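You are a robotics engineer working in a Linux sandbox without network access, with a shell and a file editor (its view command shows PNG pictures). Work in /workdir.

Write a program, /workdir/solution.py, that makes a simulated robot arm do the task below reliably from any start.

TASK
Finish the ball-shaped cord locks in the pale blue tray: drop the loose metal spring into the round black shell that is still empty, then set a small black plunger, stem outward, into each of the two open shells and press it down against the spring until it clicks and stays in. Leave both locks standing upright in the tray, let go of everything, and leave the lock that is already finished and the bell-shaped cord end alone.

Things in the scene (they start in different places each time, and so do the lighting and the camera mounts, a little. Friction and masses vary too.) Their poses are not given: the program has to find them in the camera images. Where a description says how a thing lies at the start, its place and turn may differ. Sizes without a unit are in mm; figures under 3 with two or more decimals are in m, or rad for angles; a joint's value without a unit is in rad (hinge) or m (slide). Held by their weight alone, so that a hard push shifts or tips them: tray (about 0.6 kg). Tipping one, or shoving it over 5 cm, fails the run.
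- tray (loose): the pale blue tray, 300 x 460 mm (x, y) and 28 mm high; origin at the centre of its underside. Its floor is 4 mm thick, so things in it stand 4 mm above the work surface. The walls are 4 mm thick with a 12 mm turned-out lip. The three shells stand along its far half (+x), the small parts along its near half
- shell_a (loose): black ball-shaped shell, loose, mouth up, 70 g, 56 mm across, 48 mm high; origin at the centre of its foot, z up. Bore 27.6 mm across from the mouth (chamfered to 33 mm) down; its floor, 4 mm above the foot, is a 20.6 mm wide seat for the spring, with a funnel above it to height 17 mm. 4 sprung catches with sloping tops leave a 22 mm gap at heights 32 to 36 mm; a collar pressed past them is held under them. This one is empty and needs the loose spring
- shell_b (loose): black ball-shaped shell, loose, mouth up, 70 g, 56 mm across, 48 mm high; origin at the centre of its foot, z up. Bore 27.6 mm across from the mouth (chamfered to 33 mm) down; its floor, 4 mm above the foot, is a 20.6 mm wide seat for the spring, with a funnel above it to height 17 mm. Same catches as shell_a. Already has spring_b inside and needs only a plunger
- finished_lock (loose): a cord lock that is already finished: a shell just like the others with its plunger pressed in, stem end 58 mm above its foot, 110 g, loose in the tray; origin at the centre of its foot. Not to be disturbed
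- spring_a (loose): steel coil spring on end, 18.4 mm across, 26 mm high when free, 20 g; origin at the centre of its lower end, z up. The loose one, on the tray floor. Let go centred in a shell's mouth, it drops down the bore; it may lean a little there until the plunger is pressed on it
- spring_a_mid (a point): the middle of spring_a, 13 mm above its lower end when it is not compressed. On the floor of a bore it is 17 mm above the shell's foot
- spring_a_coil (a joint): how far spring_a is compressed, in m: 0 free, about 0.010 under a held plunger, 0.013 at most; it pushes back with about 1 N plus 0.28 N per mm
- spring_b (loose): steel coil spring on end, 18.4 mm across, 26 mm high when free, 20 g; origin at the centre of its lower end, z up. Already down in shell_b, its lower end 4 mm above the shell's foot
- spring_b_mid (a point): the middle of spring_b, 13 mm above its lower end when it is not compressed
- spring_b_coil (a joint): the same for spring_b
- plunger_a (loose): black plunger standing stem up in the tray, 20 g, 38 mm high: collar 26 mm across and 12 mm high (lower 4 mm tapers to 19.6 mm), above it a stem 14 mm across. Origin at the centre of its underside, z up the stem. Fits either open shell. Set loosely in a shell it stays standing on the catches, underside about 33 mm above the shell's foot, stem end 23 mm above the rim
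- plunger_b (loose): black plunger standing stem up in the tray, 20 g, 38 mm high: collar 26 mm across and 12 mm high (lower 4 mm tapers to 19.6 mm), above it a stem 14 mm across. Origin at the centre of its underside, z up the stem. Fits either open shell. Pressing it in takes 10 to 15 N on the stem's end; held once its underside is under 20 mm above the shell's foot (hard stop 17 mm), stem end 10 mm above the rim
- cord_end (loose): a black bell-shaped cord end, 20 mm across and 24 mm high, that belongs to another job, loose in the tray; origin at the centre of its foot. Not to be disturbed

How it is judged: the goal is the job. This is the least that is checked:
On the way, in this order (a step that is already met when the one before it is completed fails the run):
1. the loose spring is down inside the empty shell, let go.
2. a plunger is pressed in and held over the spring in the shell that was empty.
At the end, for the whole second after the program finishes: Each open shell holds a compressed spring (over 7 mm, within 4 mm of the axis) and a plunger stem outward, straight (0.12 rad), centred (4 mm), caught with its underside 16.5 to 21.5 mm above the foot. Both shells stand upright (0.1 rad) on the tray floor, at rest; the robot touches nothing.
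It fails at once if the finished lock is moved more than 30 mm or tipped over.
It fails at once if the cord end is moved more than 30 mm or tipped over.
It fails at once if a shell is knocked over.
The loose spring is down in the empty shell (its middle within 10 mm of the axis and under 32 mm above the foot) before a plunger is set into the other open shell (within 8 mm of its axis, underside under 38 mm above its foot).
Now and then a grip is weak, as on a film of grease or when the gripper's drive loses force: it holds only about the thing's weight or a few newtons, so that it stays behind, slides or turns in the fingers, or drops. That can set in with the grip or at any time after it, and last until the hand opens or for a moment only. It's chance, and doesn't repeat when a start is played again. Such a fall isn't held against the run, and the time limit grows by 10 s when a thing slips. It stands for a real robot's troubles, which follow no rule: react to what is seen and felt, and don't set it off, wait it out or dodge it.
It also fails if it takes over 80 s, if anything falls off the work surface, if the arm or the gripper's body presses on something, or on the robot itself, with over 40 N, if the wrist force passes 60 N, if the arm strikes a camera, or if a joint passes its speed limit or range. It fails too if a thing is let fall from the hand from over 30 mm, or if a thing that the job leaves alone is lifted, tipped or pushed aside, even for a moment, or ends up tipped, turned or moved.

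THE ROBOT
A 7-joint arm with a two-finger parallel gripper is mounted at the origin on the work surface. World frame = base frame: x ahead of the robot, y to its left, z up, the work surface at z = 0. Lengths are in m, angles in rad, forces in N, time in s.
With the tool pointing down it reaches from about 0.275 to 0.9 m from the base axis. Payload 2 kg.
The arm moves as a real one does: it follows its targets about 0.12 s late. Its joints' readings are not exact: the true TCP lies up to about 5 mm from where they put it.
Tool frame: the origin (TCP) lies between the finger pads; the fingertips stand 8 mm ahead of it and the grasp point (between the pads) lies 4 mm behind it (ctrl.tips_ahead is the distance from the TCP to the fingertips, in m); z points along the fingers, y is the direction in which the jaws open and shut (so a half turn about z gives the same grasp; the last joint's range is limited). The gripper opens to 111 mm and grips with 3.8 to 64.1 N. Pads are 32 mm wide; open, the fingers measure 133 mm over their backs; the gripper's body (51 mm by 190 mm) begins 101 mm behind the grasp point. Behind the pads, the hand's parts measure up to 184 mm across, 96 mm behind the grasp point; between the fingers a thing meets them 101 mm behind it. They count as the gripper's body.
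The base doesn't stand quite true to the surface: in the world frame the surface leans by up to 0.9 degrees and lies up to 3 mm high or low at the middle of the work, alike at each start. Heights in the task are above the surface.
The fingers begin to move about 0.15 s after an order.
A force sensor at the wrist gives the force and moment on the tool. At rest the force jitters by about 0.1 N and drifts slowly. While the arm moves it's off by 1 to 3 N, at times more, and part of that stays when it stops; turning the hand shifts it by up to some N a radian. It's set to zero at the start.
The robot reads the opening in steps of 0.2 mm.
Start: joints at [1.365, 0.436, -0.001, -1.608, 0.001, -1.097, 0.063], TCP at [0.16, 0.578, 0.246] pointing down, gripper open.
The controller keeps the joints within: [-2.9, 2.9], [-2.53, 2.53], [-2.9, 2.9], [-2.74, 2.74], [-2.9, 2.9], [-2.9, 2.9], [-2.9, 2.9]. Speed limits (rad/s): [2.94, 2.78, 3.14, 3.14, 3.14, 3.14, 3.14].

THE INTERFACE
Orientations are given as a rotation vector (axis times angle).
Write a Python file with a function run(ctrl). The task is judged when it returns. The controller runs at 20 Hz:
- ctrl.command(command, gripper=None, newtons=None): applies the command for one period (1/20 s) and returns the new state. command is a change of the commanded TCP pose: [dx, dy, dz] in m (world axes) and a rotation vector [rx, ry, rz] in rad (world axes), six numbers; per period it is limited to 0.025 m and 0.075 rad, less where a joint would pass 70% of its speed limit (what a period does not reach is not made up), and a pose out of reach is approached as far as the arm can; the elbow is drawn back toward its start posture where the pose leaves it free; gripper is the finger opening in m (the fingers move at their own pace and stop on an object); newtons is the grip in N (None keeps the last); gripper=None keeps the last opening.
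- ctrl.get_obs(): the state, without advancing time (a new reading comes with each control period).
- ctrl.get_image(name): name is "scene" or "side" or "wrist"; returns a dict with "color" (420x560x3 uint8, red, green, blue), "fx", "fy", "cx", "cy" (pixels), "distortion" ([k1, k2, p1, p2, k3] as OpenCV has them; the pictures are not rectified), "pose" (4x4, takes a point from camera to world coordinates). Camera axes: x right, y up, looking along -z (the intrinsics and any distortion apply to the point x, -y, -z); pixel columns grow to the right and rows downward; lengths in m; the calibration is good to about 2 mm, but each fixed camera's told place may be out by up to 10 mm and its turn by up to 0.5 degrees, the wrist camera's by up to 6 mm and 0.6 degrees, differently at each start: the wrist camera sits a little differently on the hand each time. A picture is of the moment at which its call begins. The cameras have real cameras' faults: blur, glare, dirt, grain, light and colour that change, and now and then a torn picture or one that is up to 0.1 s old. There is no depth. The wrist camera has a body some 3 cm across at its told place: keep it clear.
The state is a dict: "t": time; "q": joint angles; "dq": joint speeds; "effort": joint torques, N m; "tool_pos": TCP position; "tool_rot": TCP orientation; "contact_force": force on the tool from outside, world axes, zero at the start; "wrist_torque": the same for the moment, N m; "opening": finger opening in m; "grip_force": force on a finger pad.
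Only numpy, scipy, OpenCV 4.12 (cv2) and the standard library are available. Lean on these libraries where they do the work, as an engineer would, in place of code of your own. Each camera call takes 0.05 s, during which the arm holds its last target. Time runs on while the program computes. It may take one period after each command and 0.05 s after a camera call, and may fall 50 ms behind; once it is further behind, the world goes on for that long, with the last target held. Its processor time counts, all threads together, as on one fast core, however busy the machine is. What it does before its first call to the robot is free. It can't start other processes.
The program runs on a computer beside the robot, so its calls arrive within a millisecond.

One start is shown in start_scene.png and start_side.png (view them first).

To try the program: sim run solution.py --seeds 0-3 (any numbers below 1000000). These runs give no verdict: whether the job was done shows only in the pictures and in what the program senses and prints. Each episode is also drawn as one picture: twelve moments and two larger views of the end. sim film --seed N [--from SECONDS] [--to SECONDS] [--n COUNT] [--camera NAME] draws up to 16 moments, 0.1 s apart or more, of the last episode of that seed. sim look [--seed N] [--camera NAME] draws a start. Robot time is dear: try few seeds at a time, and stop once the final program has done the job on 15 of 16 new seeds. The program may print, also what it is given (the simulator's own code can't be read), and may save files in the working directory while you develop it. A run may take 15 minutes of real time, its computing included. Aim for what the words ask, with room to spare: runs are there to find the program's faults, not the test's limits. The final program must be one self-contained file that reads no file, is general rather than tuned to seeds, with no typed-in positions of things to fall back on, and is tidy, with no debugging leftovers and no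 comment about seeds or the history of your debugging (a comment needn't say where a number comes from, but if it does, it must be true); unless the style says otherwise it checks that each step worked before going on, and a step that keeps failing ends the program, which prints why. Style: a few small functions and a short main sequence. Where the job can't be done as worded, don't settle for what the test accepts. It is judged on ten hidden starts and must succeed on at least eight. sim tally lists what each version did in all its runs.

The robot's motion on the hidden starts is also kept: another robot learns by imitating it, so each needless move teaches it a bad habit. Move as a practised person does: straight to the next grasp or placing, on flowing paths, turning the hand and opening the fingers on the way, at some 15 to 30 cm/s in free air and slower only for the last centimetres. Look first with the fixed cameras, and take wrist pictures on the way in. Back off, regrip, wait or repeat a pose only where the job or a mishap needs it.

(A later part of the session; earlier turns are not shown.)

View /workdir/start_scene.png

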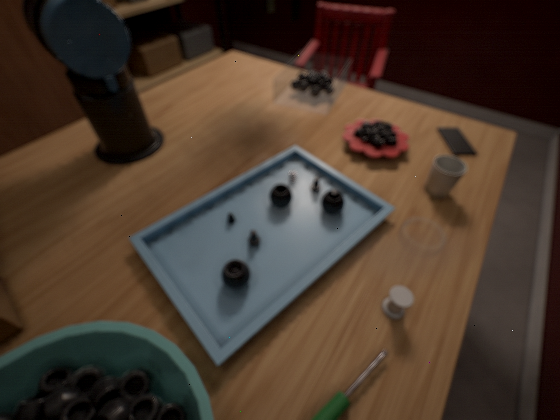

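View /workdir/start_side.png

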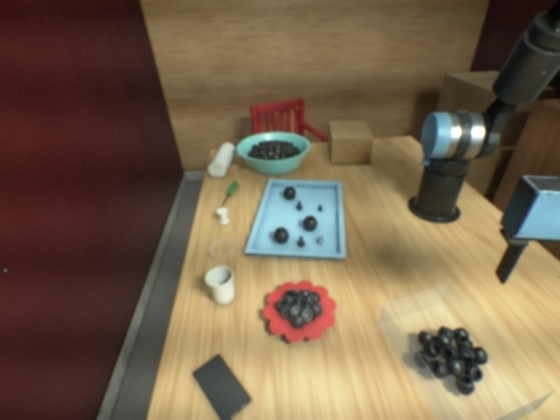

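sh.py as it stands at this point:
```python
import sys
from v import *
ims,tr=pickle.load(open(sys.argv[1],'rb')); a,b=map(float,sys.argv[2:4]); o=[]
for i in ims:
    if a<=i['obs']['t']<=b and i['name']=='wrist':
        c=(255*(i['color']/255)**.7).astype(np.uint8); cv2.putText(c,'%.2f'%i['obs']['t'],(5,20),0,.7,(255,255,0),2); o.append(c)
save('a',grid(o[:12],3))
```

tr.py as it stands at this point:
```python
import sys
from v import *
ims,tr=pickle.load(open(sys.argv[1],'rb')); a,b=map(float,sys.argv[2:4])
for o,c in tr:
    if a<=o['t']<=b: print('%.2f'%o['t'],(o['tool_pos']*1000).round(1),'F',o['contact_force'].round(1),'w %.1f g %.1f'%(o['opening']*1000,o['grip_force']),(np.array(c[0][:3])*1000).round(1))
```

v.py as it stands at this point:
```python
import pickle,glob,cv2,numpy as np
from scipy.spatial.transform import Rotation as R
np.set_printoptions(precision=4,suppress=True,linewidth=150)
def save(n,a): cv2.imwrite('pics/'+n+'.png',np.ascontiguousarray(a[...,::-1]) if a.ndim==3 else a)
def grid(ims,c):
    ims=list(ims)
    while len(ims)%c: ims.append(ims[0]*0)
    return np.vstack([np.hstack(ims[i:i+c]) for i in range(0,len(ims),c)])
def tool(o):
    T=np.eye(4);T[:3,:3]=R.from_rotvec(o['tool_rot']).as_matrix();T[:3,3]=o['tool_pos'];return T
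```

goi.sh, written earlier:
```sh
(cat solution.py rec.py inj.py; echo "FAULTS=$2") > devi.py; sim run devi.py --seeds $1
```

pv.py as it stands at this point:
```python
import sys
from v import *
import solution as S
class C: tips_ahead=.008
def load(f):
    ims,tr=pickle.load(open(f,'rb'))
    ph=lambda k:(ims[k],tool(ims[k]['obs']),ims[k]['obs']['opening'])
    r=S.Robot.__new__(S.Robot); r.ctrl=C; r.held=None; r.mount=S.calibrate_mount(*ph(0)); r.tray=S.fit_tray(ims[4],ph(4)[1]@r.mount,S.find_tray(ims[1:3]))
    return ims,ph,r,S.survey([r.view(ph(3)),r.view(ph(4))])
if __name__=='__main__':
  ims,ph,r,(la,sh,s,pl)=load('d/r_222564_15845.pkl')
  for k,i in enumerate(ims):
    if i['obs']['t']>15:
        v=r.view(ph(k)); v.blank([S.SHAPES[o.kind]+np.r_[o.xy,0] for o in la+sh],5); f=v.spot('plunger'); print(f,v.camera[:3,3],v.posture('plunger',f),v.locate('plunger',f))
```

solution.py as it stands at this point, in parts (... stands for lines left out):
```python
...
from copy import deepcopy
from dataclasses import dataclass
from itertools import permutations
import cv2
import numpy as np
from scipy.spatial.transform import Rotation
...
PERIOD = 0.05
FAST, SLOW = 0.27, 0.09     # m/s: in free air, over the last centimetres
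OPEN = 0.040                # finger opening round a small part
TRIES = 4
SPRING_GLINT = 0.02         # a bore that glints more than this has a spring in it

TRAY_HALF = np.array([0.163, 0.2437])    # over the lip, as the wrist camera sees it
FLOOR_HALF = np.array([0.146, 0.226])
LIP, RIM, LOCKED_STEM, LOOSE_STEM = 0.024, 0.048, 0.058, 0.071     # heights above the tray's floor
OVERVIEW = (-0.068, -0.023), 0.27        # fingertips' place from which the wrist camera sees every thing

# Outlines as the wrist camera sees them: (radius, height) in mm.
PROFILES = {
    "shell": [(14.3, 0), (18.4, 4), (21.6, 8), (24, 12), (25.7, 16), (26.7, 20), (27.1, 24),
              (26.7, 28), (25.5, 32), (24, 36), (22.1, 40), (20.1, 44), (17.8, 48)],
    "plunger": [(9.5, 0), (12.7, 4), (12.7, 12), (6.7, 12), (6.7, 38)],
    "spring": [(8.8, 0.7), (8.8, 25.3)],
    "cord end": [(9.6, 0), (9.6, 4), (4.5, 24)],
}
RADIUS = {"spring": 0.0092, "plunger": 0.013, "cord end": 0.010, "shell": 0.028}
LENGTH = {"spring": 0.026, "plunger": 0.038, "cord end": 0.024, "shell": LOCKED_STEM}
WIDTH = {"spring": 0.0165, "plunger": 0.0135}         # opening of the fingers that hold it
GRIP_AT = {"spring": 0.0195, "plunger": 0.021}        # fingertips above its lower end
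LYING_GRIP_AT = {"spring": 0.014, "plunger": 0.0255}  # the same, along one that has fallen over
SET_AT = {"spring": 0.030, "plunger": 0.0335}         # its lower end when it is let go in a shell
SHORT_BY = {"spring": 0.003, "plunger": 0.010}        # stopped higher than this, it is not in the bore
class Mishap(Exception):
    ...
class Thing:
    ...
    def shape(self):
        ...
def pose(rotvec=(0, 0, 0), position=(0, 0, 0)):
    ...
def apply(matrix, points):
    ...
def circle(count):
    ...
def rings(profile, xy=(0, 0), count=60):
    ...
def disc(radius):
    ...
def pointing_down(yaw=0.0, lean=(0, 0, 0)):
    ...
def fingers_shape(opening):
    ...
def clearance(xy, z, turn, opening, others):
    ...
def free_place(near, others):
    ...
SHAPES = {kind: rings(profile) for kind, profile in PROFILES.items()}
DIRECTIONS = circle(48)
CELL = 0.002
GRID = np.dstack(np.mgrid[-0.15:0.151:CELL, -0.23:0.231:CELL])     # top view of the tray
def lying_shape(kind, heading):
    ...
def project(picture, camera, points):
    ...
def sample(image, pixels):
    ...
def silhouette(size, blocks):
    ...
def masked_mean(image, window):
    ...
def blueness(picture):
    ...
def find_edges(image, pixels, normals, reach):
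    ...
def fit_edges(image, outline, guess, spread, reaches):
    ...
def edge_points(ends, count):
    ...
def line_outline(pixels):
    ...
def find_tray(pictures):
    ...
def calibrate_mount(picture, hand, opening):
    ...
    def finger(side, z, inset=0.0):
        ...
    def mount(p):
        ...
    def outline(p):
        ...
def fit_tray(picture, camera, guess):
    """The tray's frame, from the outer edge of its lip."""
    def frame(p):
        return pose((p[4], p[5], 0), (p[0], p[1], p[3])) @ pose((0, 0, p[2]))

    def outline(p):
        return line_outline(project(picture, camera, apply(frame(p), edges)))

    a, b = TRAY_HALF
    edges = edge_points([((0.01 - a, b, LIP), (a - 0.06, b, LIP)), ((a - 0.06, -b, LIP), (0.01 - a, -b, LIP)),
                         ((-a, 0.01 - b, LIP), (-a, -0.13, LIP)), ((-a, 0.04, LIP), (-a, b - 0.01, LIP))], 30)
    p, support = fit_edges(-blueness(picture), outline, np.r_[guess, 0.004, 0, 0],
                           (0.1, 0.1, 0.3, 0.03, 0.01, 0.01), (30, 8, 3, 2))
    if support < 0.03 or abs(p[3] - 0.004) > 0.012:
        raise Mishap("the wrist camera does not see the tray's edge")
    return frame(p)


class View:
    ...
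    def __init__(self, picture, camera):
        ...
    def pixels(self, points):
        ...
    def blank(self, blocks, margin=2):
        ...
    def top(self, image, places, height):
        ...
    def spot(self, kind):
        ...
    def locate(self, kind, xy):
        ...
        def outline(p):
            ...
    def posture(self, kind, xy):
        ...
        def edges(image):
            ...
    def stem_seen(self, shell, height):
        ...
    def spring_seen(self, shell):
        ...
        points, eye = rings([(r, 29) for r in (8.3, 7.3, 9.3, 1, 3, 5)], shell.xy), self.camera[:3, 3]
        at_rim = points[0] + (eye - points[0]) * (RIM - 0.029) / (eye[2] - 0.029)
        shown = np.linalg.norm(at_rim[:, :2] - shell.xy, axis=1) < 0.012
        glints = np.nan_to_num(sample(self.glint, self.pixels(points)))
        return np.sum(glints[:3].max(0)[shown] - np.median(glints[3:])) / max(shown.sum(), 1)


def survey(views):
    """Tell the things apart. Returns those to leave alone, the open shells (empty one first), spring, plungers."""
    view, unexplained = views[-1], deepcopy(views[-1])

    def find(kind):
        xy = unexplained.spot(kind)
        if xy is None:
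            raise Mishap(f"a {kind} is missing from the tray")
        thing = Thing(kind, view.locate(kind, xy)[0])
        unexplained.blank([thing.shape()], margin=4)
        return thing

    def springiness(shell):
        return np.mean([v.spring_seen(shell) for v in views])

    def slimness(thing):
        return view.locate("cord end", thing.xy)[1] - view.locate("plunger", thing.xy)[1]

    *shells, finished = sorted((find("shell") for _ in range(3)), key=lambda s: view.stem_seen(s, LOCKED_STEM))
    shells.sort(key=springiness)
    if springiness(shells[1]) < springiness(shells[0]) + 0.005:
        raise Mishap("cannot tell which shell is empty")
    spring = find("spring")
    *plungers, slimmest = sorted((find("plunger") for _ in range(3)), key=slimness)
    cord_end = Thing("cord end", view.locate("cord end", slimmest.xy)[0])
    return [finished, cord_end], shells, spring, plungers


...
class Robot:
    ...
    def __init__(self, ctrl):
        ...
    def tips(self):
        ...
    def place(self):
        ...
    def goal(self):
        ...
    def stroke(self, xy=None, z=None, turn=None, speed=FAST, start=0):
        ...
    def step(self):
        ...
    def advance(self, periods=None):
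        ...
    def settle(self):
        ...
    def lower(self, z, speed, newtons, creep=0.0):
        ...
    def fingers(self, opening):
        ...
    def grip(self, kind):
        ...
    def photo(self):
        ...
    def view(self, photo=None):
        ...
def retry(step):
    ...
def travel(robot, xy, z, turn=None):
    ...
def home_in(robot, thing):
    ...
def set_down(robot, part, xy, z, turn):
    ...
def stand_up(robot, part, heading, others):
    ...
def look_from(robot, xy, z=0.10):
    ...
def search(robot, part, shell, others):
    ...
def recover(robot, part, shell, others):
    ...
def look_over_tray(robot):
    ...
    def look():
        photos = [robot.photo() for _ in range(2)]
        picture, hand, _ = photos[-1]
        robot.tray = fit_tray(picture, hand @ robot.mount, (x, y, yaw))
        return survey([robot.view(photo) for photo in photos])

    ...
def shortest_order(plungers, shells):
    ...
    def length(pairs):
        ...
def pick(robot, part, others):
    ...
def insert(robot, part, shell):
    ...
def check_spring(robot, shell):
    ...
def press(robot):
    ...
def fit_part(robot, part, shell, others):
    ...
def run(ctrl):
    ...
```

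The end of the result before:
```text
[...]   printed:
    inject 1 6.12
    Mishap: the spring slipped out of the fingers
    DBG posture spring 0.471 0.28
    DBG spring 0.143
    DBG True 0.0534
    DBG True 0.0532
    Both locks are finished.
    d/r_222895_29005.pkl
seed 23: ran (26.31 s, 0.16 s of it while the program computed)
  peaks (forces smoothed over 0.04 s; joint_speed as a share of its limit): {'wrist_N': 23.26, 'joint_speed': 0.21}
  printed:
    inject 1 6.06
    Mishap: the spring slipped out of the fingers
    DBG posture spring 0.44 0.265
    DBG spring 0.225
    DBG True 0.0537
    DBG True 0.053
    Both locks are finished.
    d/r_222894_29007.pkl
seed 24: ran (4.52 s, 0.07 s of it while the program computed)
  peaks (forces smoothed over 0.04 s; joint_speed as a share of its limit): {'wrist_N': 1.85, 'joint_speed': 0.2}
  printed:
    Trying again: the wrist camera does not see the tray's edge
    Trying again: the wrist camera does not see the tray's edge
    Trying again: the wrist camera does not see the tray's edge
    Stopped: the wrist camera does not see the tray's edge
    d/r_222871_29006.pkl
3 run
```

```bash
cd /workdir; python3 -c "
from pv import *
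ims,tr=pickle.load(open('d/r_222871_29006.pkl','rb'))
ph=lambda k:(ims[k],tool(ims[k]['obs']),ims[k]['obs']['opening'])
M=S.calibrate_mount(*ph(0)); g=S.find_tray(ims[1:3]); print(g)
fe=S.fit_edges; a=ims[4]['color'].copy()
def spy(*x):
  r=fe(*x); print(r)
  for p,c in((x[2],(255,0,0)),(r[0],(0,255,0))):
    for u in x[1](p)[0]: cv2.circle(a,tuple(u.astype(int)),1,c,-1)
  return r
S.fit_edges=spy
try:S.fit_tray(ims[4],ph(4)[1]@M,g)
except Exception as e: print(e)
save('a',grid([ims[1]['color'],ims[2]['color'],a,np.dstack([np.clip(S.blueness(ims[4])*300+128,0,255).astype(np.uint8)]*3)],2))"
```

View /workdir/pics/a.png

```text
[np.float64(0.496), np.float64(0.061999999999999944), np.float64(0.0)]
(array([ 0.4903,  0.0517, -0.0143, -0.0086, -0.0049, -0.0018]), np.float64(0.13369503437083127))
the wrist camera does not see the tray's edge
```

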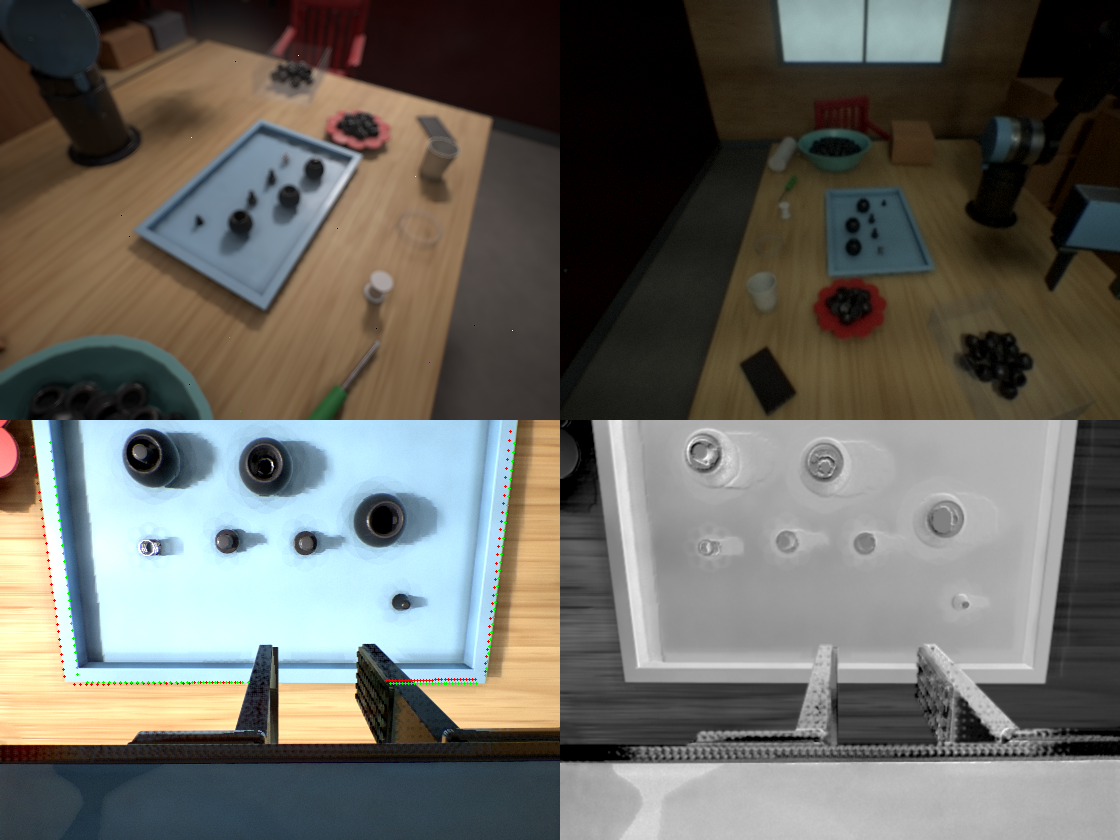

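```bash
cd /workdir; cat > ev2.py <<'E'
from pv import *
for f in sorted(glob.glob('old/r_*')+glob.glob('d/r_*')):
  try:
    ims,ph,r,(la,sh,s,pl)=load(f); v=r.view(ph(4))
    print(f[-9:-4],(r.tray[:3,3]*1e3).round(1),np.degrees(r.tray[2,:2]).round(2),'x',max(t.xy[0] for t in sh+la).round(3),min(t.xy[0] for t in pl+la+[s]).round(3),'spr',np.round([v.spring_seen(t) for t in sh],3))
  except Exception as e: print(f,e)
E
python3 ev2.py > before.txt; python3 - <<'E'
s=open('solution.py').read()
def rep(a,b):
    global s
    assert s.count(a)==1,a
    s=s.replace(a,b)
rep('''    p, support = fit_edges(-blueness(picture), outline, np.r_[guess, 0.004, 0, 0],
                           (0.1, 0.1, 0.3, 0.03, 0.01, 0.01), (30, 8, 3, 2))
''','''    image, spread = -blueness(picture), (0.1, 0.1, 0.3, 0.03, 0.01, 0.01)
    rough, _ = fit_edges(image.clip(-0.05, 0.1), outline, np.r_[guess, 0.004, 0, 0], spread, (30, 8))
    p, support = fit_edges(image, outline, np.r_[rough[:4], 0, 0], spread, (4, 2, 2))
''')
rep("(-a, -0.13, LIP)","(-a, -0.17, LIP)")
rep("(-0.068, -0.023), 0.27 ","(-0.068, -0.023), 0.28 ")
open('solution.py','w').write(s)
E
python3 ev2.py > after.txt; paste <(cut -c1-45 before.txt) after.txt
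```

```text
27057 [505.1 -19.8   7.2] [ 0.17 -0.32] x 0.0	27057 [505.1 -19.8   7.2] [ 0.17 -0.31] x 0.057 -0.074 spr [0.   0.09]
d/r_222871_29006.pkl the wrist camera does no	29006 [496.2  60.1   7.1] [ 0.12 -0.31] x 0.079 -0.072 spr [0.    0.202]
29007 [553.8 -37.2   6.9] [ 0.04 -0.33] x 0.0	29007 [553.8 -37.2   6.9] [ 0.04 -0.32] x 0.07 -0.058 spr [0.   0.21]
29005 [586.2 -24.9   6.7] [ 0.12 -0.23] x 0.0	29005 [586.3 -24.9   6.7] [ 0.11 -0.22] x 0.073 -0.092 spr [0.    0.074]
18631 [546.3 -51.1   6.8] [-0.04 -0.28] x 0.0	18631 [546.2 -51.1   6.8] [-0.02 -0.28] x 0.076 -0.089 spr [0.    0.067]
18632 [569.4  14.    6. ] [ 0.02 -0.2 ] x 0.0	18632 [569.4  14.    6. ] [ 0.02 -0.21] x 0.058 -0.099 spr [0.    0.094]
21586 [615.3 -21.9   6.3] [-0.02 -0.21] x 0.0	21586 [615.3 -21.8   6.3] [-0.02 -0.21] x 0.082 -0.084 spr [0.    0.067]
21585 [541.4  -4.5   6.4] [-0.13 -0.26] x 0.0	21585 [541.4  -4.5   6.3] [-0.13 -0.25] x 0.08 -0.084 spr [0.001 0.07 ]
21584 [546.3 -51.1   6.8] [-0.05 -0.32] x 0.0	21584 [546.2 -51.1   6.8] [-0.03 -0.31] x 0.076 -0.089 spr [0.    0.072]
21590 [548.4 -44.1   6.9] [-0.   -0.22] x 0.0	21590 [548.3 -44.1   6.9] [ 0.01 -0.21] x 0.073 -0.061 spr [0.    0.071]
27835 [541.   10.3   6.9] [-0.03 -0.11] x 0.0	27835 [541.   10.4   6.9] [-0.02 -0.14] x 0.064 -0.097 spr [0.    0.095]
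27846 [542.1  40.4   6.7] [ 0.09 -0.03] x 0.0	27846 [542.1  40.4   6.7] [ 0.08 -0.03] x 0.079 -0.1 spr [0.   0.11]
27779 [632.2 -61.6   6.2] [ 0.01 -0.26] x 0.0	27779 [632.2 -61.6   6.2] [ 0.02 -0.25] x 0.042 -0.108 spr [0.009 0.094]
27938 [554.5   8.6   6.7] [ 0.04 -0.19] x 0.0	27938 [554.5   8.6   6.7] [ 0.04 -0.19] x 0.077 -0.094 spr [0.    0.024]
_6998 [580.6 -24.6   6.8] [-0.03 -0.34] x 0.0	_6998 [580.7 -24.7   6.8] [-0.04 -0.32] x 0.074 -0.076 spr [0.    0.167]
_6995 [538.7 -40.2   7.1] [ 0.14 -0.12] x 0.0	_6995 [538.7 -40.2   7.1] [ 0.15 -0.12] x 0.078 -0.106 spr [0.    0.158]
_7000 [525.9 -53.1   7.2] [ 0.06 -0.39] x 0.0	_7000 [525.9 -52.9   7.1] [ 0.07 -0.47] x 0.048 -0.104 spr [0.    0.103]
_6996 [583.4 -25.    6.8] [-0.11 -0.3 ] x 0.0	_6996 [583.4 -25.    6.8] [-0.12 -0.29] x 0.083 -0.082 spr [0.    0.126]
15845 [597.3 -13.5   6.6] [-0.07 -0.22] x 0.0	15845 [597.2 -13.5   6.6] [-0.05 -0.24] x 0.07 -0.087 spr [0.    0.047]
18440 [518.9 -28.7   6.8] [-0.07 -0.36] x 0.0	18440 [518.9 -28.6   6.8] [-0.12 -0.41] x 0.08 -0.071 spr [0.007 0.033]
18441 [611.5   4.9   6.6] [0.1  0.37] x 0.085	18441 [611.5   4.9   6.6] [0.09 0.36] x 0.085 -0.085 spr [0.    0.076]
22870 [505.1 -19.8   7.2] [ 0.17 -0.32] x 0.0	22870 [505.1 -19.8   7.2] [ 0.17 -0.31] x 0.057 -0.074 spr [0.   0.09]
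22871 [599.   61.6   6.5] [ 0.05 -0.47] x 0.0	22871 [599.   61.7   6.5] [ 0.05 -0.49] x 0.079 -0.101 spr [0.    0.126]
```

```bash
cd /workdir; python3 -c "
from pv import *
for f in sorted(glob.glob('old/r_*')+glob.glob('d/r_*')):
    ims,ph,r,_=load(f); g=S.find_tray(ims[1:3]); told=np.linalg.inv(ph(0)[1])@ims[0]['pose']
    d=lambda M:np.r_[(M[:3,3]-told[:3,3])*1e3,np.degrees(R.from_matrix(M[:3,:3]@told[:3,:3].T).as_rotvec())].round(2)
    try: m2=d(S.calibrate_mount(*ph(4)))
    except Exception: m2=None
    print(f[-9:-4],[np.degrees(S.fit_tray(ims[k],ph(k)[1]@r.mount,g)[2,:2]).round(2) for k in(3,4)],d(r.mount),m2)
ims,ph,r,_=load(glob.glob('old/r_*18441*')[0]); save('a',grid([ims[k]['color'] for k in(0,3,4)],3))
"
```

View /workdir/pics/a.png

```text
27057 [array([ 0.16, -0.18]), array([ 0.17, -0.31])] [-2.38 -0.53  2.12 -0.05  0.4   0.16] [-2.14 -0.38  1.84 -0.06  0.38  0.38]
29006 [array([ 0.16, -0.07]), array([ 0.12, -0.31])] [-5.59  4.12 -1.52 -0.1  -0.18  0.22] [-5.48  4.25 -1.7  -0.13 -0.16  0.41]
29007 [array([-0.  , -0.21]), array([ 0.04, -0.32])] [-0.32 -0.55  4.53  0.28  0.22 -0.22] [-0.2  -0.51  4.42  0.26  0.23 -0.14]
29005 [array([ 0.06, -0.1 ]), array([ 0.11, -0.22])] [ 1.2  -0.19 -1.67  0.25 -0.22  0.34] [ 1.32  0.01 -1.63  0.22 -0.26  0.44]
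18631 [array([0.  , 0.13]), array([-0.02, -0.28])] [-3.06  0.03 -4.63  0.01  0.19  0.4 ] [-0.26  0.46 -1.86  0.11 -0.79  0.54]
18632 [array([0.17, 0.4 ]), array([ 0.02, -0.21])] [-5.81 -2.34 -1.76 -0.02 -0.01 -0.34] [-5.46 -1.74 -2.12  0.14 -0.1  -0.25]
21586 [array([-0.07,  0.15]), array([-0.02, -0.21])] [ 0.11  2.39  1.06  0.4   0.06 -0.2 ] [-0.01  2.44  1.06  0.38  0.14 -0.09]
21585 [array([-0.14,  0.12]), array([-0.13, -0.25])] [-1.32 -2.32  4.27 -0.08  0.12  0.12] [-1.47 -2.18  4.39 -0.03  0.16  0.06]
21584 [array([0.01, 0.07]), array([-0.03, -0.31])] [-3.06  0.03 -4.63  0.01  0.19  0.4 ] [-0.29  0.45 -1.89  0.11 -0.78  0.53]
21590 [array([0.06, 0.37]), array([ 0.01, -0.21])] [-1.73  2.24  1.12  0.2   0.27  0.37] [-1.88  1.78  1.29  0.14  0.28  0.17]
27835 [array([0.08, 0.3 ]), array([-0.02, -0.14])] [ 2.28  3.22 -3.03 -0.15 -0.12  0.13] [ 1.85  2.95 -2.76 -0.18 -0.01 -0.02]
27846 [array([0.11, 0.48]), array([ 0.08, -0.03])] [ 2.92 -1.07 -2.12  0.5   0.13 -0.08] [ 3.48 -0.51 -2.64  0.56  0.05  0.22]
27779 [array([0.05, 0.04]), array([ 0.02, -0.25])] [-0.57 -2.3   2.12  0.19 -0.33  0.05] [-0.75 -2.13  2.28  0.23 -0.28  0.1 ]
27938 [array([0.08, 0.26]), array([ 0.04, -0.19])] [-3.41 -0.54  3.93 -0.23  0.13 -0.09] [-2.86  0.13  3.43 -0.08  0.03  0.21]
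_6998 [array([-0.04, -0.19]), array([-0.04, -0.32])] [-3.19  5.3   3.19 -0.02  0.54  0.08] [-2.83  5.2   2.86 -0.07  0.48  0.27]
_6995 [array([ 0.04, -0.25]), array([ 0.15, -0.12])] [-0.45 -2.43  3.02  0.38 -0.29  0.  ] [-0.46 -2.43  3.15  0.39 -0.29  0.06]
_7000 [array([ 0.11, -0.08]), array([ 0.07, -0.47])] [ 1.54  1.28  2.85  0.24  0.18 -0.02] [1.69 1.2  2.8  0.26 0.15 0.  ]
_6996 [array([-0.18, -0.16]), array([-0.12, -0.29])] [ 1.78 -1.82  0.88 -0.12 -0.17  0.08] [ 1.61 -1.65  0.97 -0.03 -0.1   0.15]
15845 [array([-0.15, -0.24]), array([-0.05, -0.24])] [-4.49  1.32  3.91  0.41 -0.05 -0.23] [-4.49  1.2   3.94  0.41 -0.06 -0.31]
18440 [array([-0.11, -0.26]), array([-0.12, -0.41])] [ 2.31 -1.69  4.   -0.01 -0.06 -0.35] [ 2.36 -1.3   3.95  0.14 -0.08 -0.33]
18441 [array([ 0.04, -0.26]), array([0.09, 0.36])] [ 0.9   2.23  0.56  0.04 -0.37 -0.47] [ 1.1   2.24  0.5   0.03 -0.45 -0.47]
22870 [array([ 0.16, -0.18]), array([ 0.17, -0.31])] [-2.38 -0.53  2.12 -0.05  0.4   0.16] [-2.14 -0.38  1.84 -0.06  0.38  0.38]
22871 [array([ 0.02, -0.34]), array([ 0.05, -0.49])] [-3.26  0.1   2.03  0.31 -0.04  0.01] [-3.21  0.47  1.94  0.41 -0.04  0.02]
```

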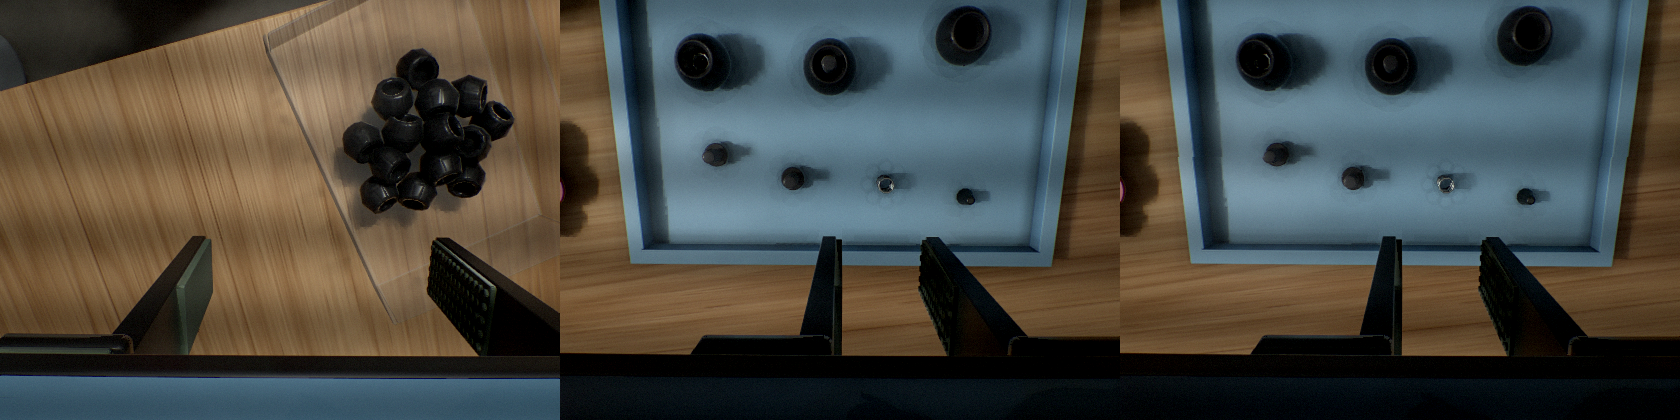

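```bash
cd /workdir; python3 - <<'E'
s=open('solution.py').read()
def rep(a,b):
    global s
    assert s.count(a)==1,a
    s=s.replace(a,b)
rep('''        photos = [robot.photo() for _ in range(2)]
        picture, hand, _ = photos[-1]
        robot.tray = fit_tray(picture, hand @ robot.mount, (x, y, yaw))
        return survey([robot.view(photo) for photo in photos])
''','''        photos = [robot.photo() for _ in range(3)]
        frames = [fit_tray(picture, hand @ robot.mount, (x, y, yaw)) for picture, hand, _ in photos]
        middle = np.argsort([frame[2, 1] for frame in frames])[1]     # a torn or late picture gives an odd tilt
        robot.tray = frames[middle]
        views = [robot.view(photo) for photo in photos]
        return survey(views[middle], views)
''')
rep("def survey(views):","def survey(view, views):")
rep("    view, unexplained = views[-1], deepcopy(views[-1])\n","    unexplained = deepcopy(view)\n")
open('solution.py','w').write(s)
E
sed -i 's/S.survey(\[r.view(ph(3)),r.view(ph(4))\])/S.survey(r.view(ph(4)),[r.view(ph(3)),r.view(ph(4))])/' pv.py
mv d/r_* old/; sh goi.sh 24-26 '[(1,17)]' | grep -v drawn;  sh goi.sh 27 '[(1,38),(2,36)]' | grep -v drawn
```

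```text
seed 24: ran (28.22 s, 0.17 s of it while the program computed)
  peaks (forces smoothed over 0.04 s; joint_speed as a share of its limit): {'wrist_N': 22.08, 'joint_speed': 0.26}
  printed:
    inject 1 6.22
    Mishap: the spring slipped out of the fingers
    DBG posture spring 0.385 0.206
    DBG spring 0.135
    DBG True 0.0528
    DBG True 0.053
    Both locks are finished.
    d/r_222999_2407.pkl
seed 25: ran (23.22 s, 0.17 s of it while the program computed)
  peaks (forces smoothed over 0.04 s; joint_speed as a share of its limit): {'wrist_N': 21.13, 'joint_speed': 0.22}
  printed:
    inject 1 6.67
    Mishap: the spring slipped out of the fingers
    DBG True 0.0536
    DBG True 0.0541
    Both locks are finished.
    d/r_222994_2409.pkl
seed 26: ran (26.92 s, 0.17 s of it while the program computed)
  peaks (forces smoothed over 0.04 s; joint_speed as a share of its limit): {'wrist_N': 21.06, 'joint_speed': 0.19}
  printed:
    inject 1 6.42
    Mishap: the spring slipped out of the fingers
    DBG posture spring 0.45 0.241
    DBG spring 0.022
    DBG True 0.0542
    DBG True 0.0529
    Both locks are finished.
    d/r_222998_2410.pkl
3 run
seed 27: ran (24.72 s, 0.17 s of it while the program computed)
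  peaks (forces smoothed over 0.04 s; joint_speed as a share of its limit): {'wrist_N': 39.12, 'joint_speed': 0.21}
  printed:
    inject 1 7.53
    DBG spring 0.105
    inject 2 11.88
    DBG True 0.0528
    Mishap: the fingers met something on the way down to the plunger
    DBG posture plunger 0.443 0.217
    DBG True 0.0543
    Both locks are finished.
    d/r_223031_8777.pkl
1 run
```

```bash
cd /workdir; python3 sh.py d/r_223031_8777.pkl 14.5 19; cp pics/a.png pics/b.png;  python3 tr.py d/r_223031_8777.pkl 14.6 16.6; python3 -c "
from v import *
o=[]
ims,tr=pickle.load(open('d/r_222994_2409.pkl','rb')); o+=[i['color'] for i in ims if 6.6<i['obs']['t']<9][:2]
ims,tr=pickle.load(open('d/r_222998_2410.pkl','rb')); o+=[ims[k]['color'] for k in (15,16)]
save('a',(255*(grid(o,2)/255)**.6).astype(np.uint8))"
```

View /workdir/pics/b.png

View /workdir/pics/a.png

```text
14.62 [578.1 -66.  101. ] F [ 0.4 -0.6 -0.1] w 40.0 g 0.0 [-1.  12.9 -0.6]
14.68 [576.8 -52.   99.9] F [-0.1 -0.4  1.1] w 40.0 g 0.0 [-1.  12.9 -0.6]
14.72 [575.5 -38.1  98.9] F [ 0. -0.  1.] w 40.0 g 0.0 [-1.  12.9 -0.6]
14.78 [574.4 -24.6  98. ] F [-0.   0.2  0.9] w 40.0 g 0.0 [-1.  12.9 -0.6]
14.82 [573.4 -11.5  97.2] F [-0.8  0.1  1. ] w 40.0 g 0.0 [-1.  12.9 -0.6]
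14.88 [572.3   1.5  96.6] F [-1.3  0.4  0.2] w 40.0 g 0.0 [-1.  12.9 -0.6]
14.93 [571.3  14.4  96. ] F [-0.7 -0.1 -0.6] w 40.0 g 0.0 [-1.  12.9 -0.6]
14.97 [570.3  27.2  95.5] F [-0.8 -0.3 -0.1] w 40.0 g 0.0 [-1.  12.9 -0.6]
15.03 [569.4  40.1  95.3] F [-0.1 -0.7  0.2] w 40.0 g 0.0 [-1.  12.9 -0.6]
15.07 [568.6  52.9  95.1] F [-1.  -0.1  0. ] w 40.0 g 0.0 [-1.  12.9 -0.6]
15.12 [567.4  65.7  94.7] F [-0.8 -0.1  0.2] w 40.0 g 0.0 [-0.9 12.2 -0.6]
15.18 [565.9  78.1  94.1] F [-1.2 -0.3  0.6] w 40.0 g 0.0 [-0.8  9.9 -0.5]
15.22 [564.6  90.1  93.4] F [-0.4  0.6  0.2] w 40.0 g 0.0 [-0.5  6.4 -0.9]
15.28 [563.7 100.5  92.8] F [-0.4  1.4  0.6] w 40.0 g 0.0 [-0.2  2.9 -2.3]
15.32 [563.3 108.4  91.7] F [-0.8  1.2  0.9] w 40.0 g 0.0 [-0.1  0.7 -3.8]
15.43 [563.6 114.6  87.1] F [0.  1.3 0.4] w 40.0 g 0.0 [-0.  -0.  -4.3]
15.53 [563.7 112.8  81.6] F [-0.8  0.2 -0.2] w 40.0 g 0.0 [-0.  -0.  -4.3]
15.62 [563.4 110.7  76.6] F [-0.8 -0.  -0.5] w 40.0 g 0.0 [-0.  -0.  -4.3]
15.68 [563.3 110.2  74.4] F [-0.9 -0.4  0.9] w 40.0 g 0.0 [ 0.1  0.5 -4.3]
15.72 [563.7 110.4  71.6] F [ 0.2 -0.4  0.9] w 40.0 g 0.0 [ 0.2  1.2 -4.2]
15.78 [564.1 110.9  68. ] F [-0.5 -0.3  0.5] w 40.0 g 0.0 [ 0.2  1.2 -4.2]
15.82 [564.2 111.7  63.7] F [-0.6  0.1  0.8] w 40.0 g 0.0 [ 0.1  0.5 -4.1]
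15.88 [564.1 112.9  59.1] F [-0.7  0.4 -0.2] w 40.0 g 0.0 [-0.  -0.  -4.1]
15.93 [563.9 114.   54.4] F [-0.9  0.3 -0.4] w 40.0 g 0.0 [-0.  -0.  -4.1]
15.97 [563.8 114.7  50.1] F [-4.   2.  35.9] w 40.0 g 18.6 [-0.  -0.  -4.1]
16.02 [565.2 115.5  47.2] F [-1.1  0.   0.4] w 40.0 g 0.0 [ 0.3 -0.7  8.7]
16.07 [564.2 115.5  44.7] F [-1.5  0.4 -1.9] w 40.0 g 0.0 [0.  0.  0.7]
16.12 [562.5 115.1  45. ] F [-1.7 -0.1 -1.3] w 40.0 g 0.0 [0.  0.  3.1]
16.18 [561.7 114.9  47. ] F [-1.  -0.3 -1.3] w 40.0 g 0.0 [0.  0.1 6.7]
16.23 [561.3 114.9  50.8] F [-1.6  0.1 -1.4] w 40.0 g 0.0 [0.  0.1 9.6]
16.27 [561.1 115.   57. ] F [-0.7 -0.5 -1.7] w 40.0 g 0.0 [0.  0.1 9.6]
16.32 [561.5 115.2  65.7] F [-0.7 -0.2 -0.8] w 40.0 g 0.0 [-0.7 -0.1  6.9]
16.38 [562.5 115.5  75.5] F [-0.2 -0.   1.1] w 40.0 g 0.0 [-2.8 -0.5  4. ]
16.43 [563.2 115.6  84.4] F [0.7 0.5 1.2] w 40.0 g 0.0 [-6.2 -1.2  2.7]
16.48 [562.3 115.2  90.9] F [0.  0.7 1.5] w 40.0 g 0.0 [-9.5 -1.9  3.1]
16.52 [557.4 113.7  94.7] F [1.  0.3 1. ] w 40.0 g 0.0 [-11.7  -2.3   3.8]
16.57 [547.8 111.5  96.9] F [0.5 0.  0. ] w 40.0 g 0.0 [-12.4  -2.4   4. ]
```

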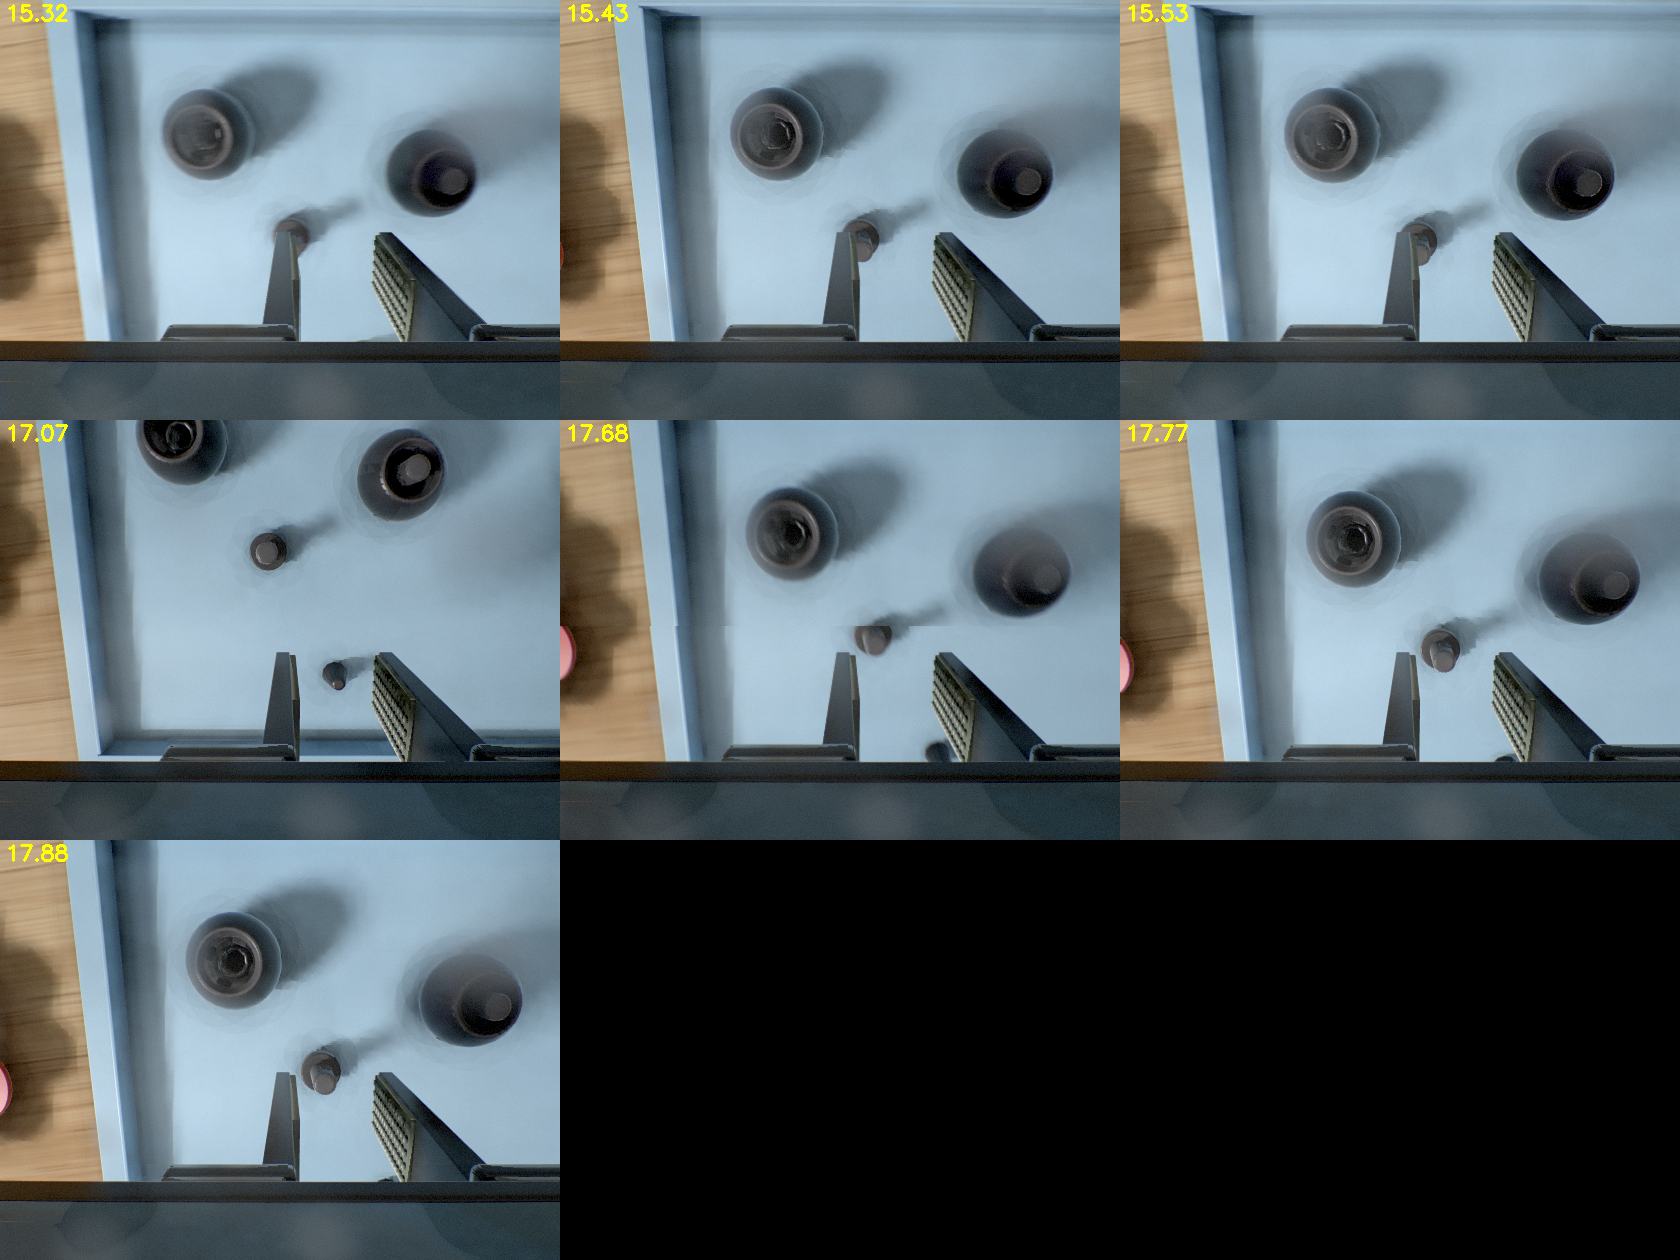

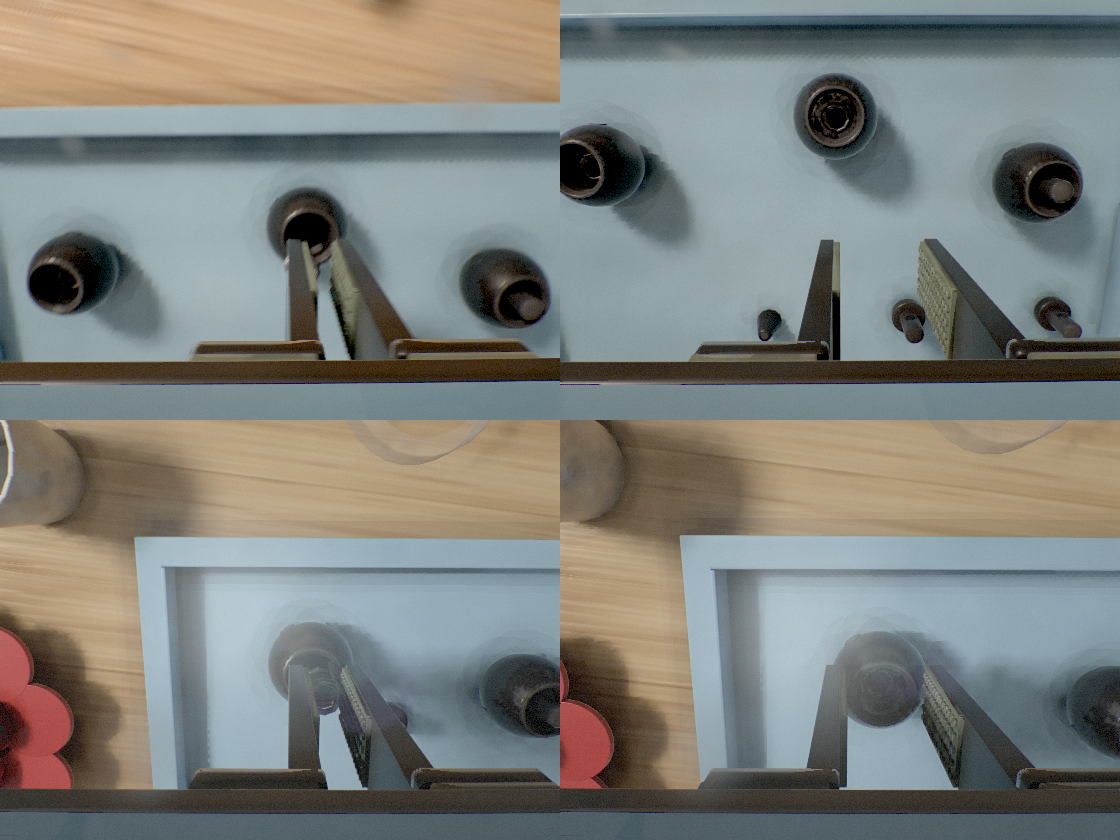

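```bash
cd /workdir; python3 -c "
from pv import *
ims,ph,r,_=load('d/r_223031_8777.pkl'); o=[]
for k in (3,4,5):
  v=r.view(ph(k)); la,sh,s,pl=S.survey(v,[v]); a=ims[k]['color'].copy()
  for t in la+sh+pl+[s]:
    u=v.pixels(t.shape().reshape(-1,3))
    for p in u[(u@S.DIRECTIONS.T).argmax(0)]: a[int(max(p[1],0)+.5),int(p[0]+.5)]=(255,0,0)
  print([(t.xy.round(4),round(v.locate('plunger',t.xy)[1],3)) for t in pl]); o.append(cv2.resize(a[:280,60:480],None,fx=2,fy=2))
for k,i in enumerate(ims):
  if 15<i['obs']['t']<18: print(r.view(ph(k)).spot('plunger'), r.view(ph(k)).locate('plunger',max(pl,key=lambda t:t.xy[1]).xy))
save('a',grid(o,2))"
```

View /workdir/pics/a.png

```text
[(array([-0.0269, -0.0507]), np.float64(0.195)), (array([0.0113, 0.0854]), np.float64(0.037))]
[(array([-0.0269, -0.0506]), np.float64(0.197)), (array([0.0114, 0.0854]), np.float64(0.051))]
[(array([-0.0268, -0.0505]), np.float64(0.185)), (array([0.0115, 0.0859]), np.float64(0.048))]
[0.012 0.092] (array([0.0119, 0.0911]), np.float64(0.014344197522872013))
[0.012 0.094] (array([0.0116, 0.0894]), np.float64(0.02267143553110428))
[0.012 0.092] (array([0.012 , 0.0889]), np.float64(0.02371857780743399))
[-0.086  0.05 ] (array([0.0094, 0.0874]), np.float64(0.041438492513427065))
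[0.008 0.104] (array([0.0104, 0.0883]), np.float64(0.014798207676158128))
[0.002 0.1  ] (array([0.0112, 0.0891]), np.float64(0.023201697766386156))
[0.002 0.1  ] (array([0.0119, 0.0899]), np.float64(0.017610523787991824))
```

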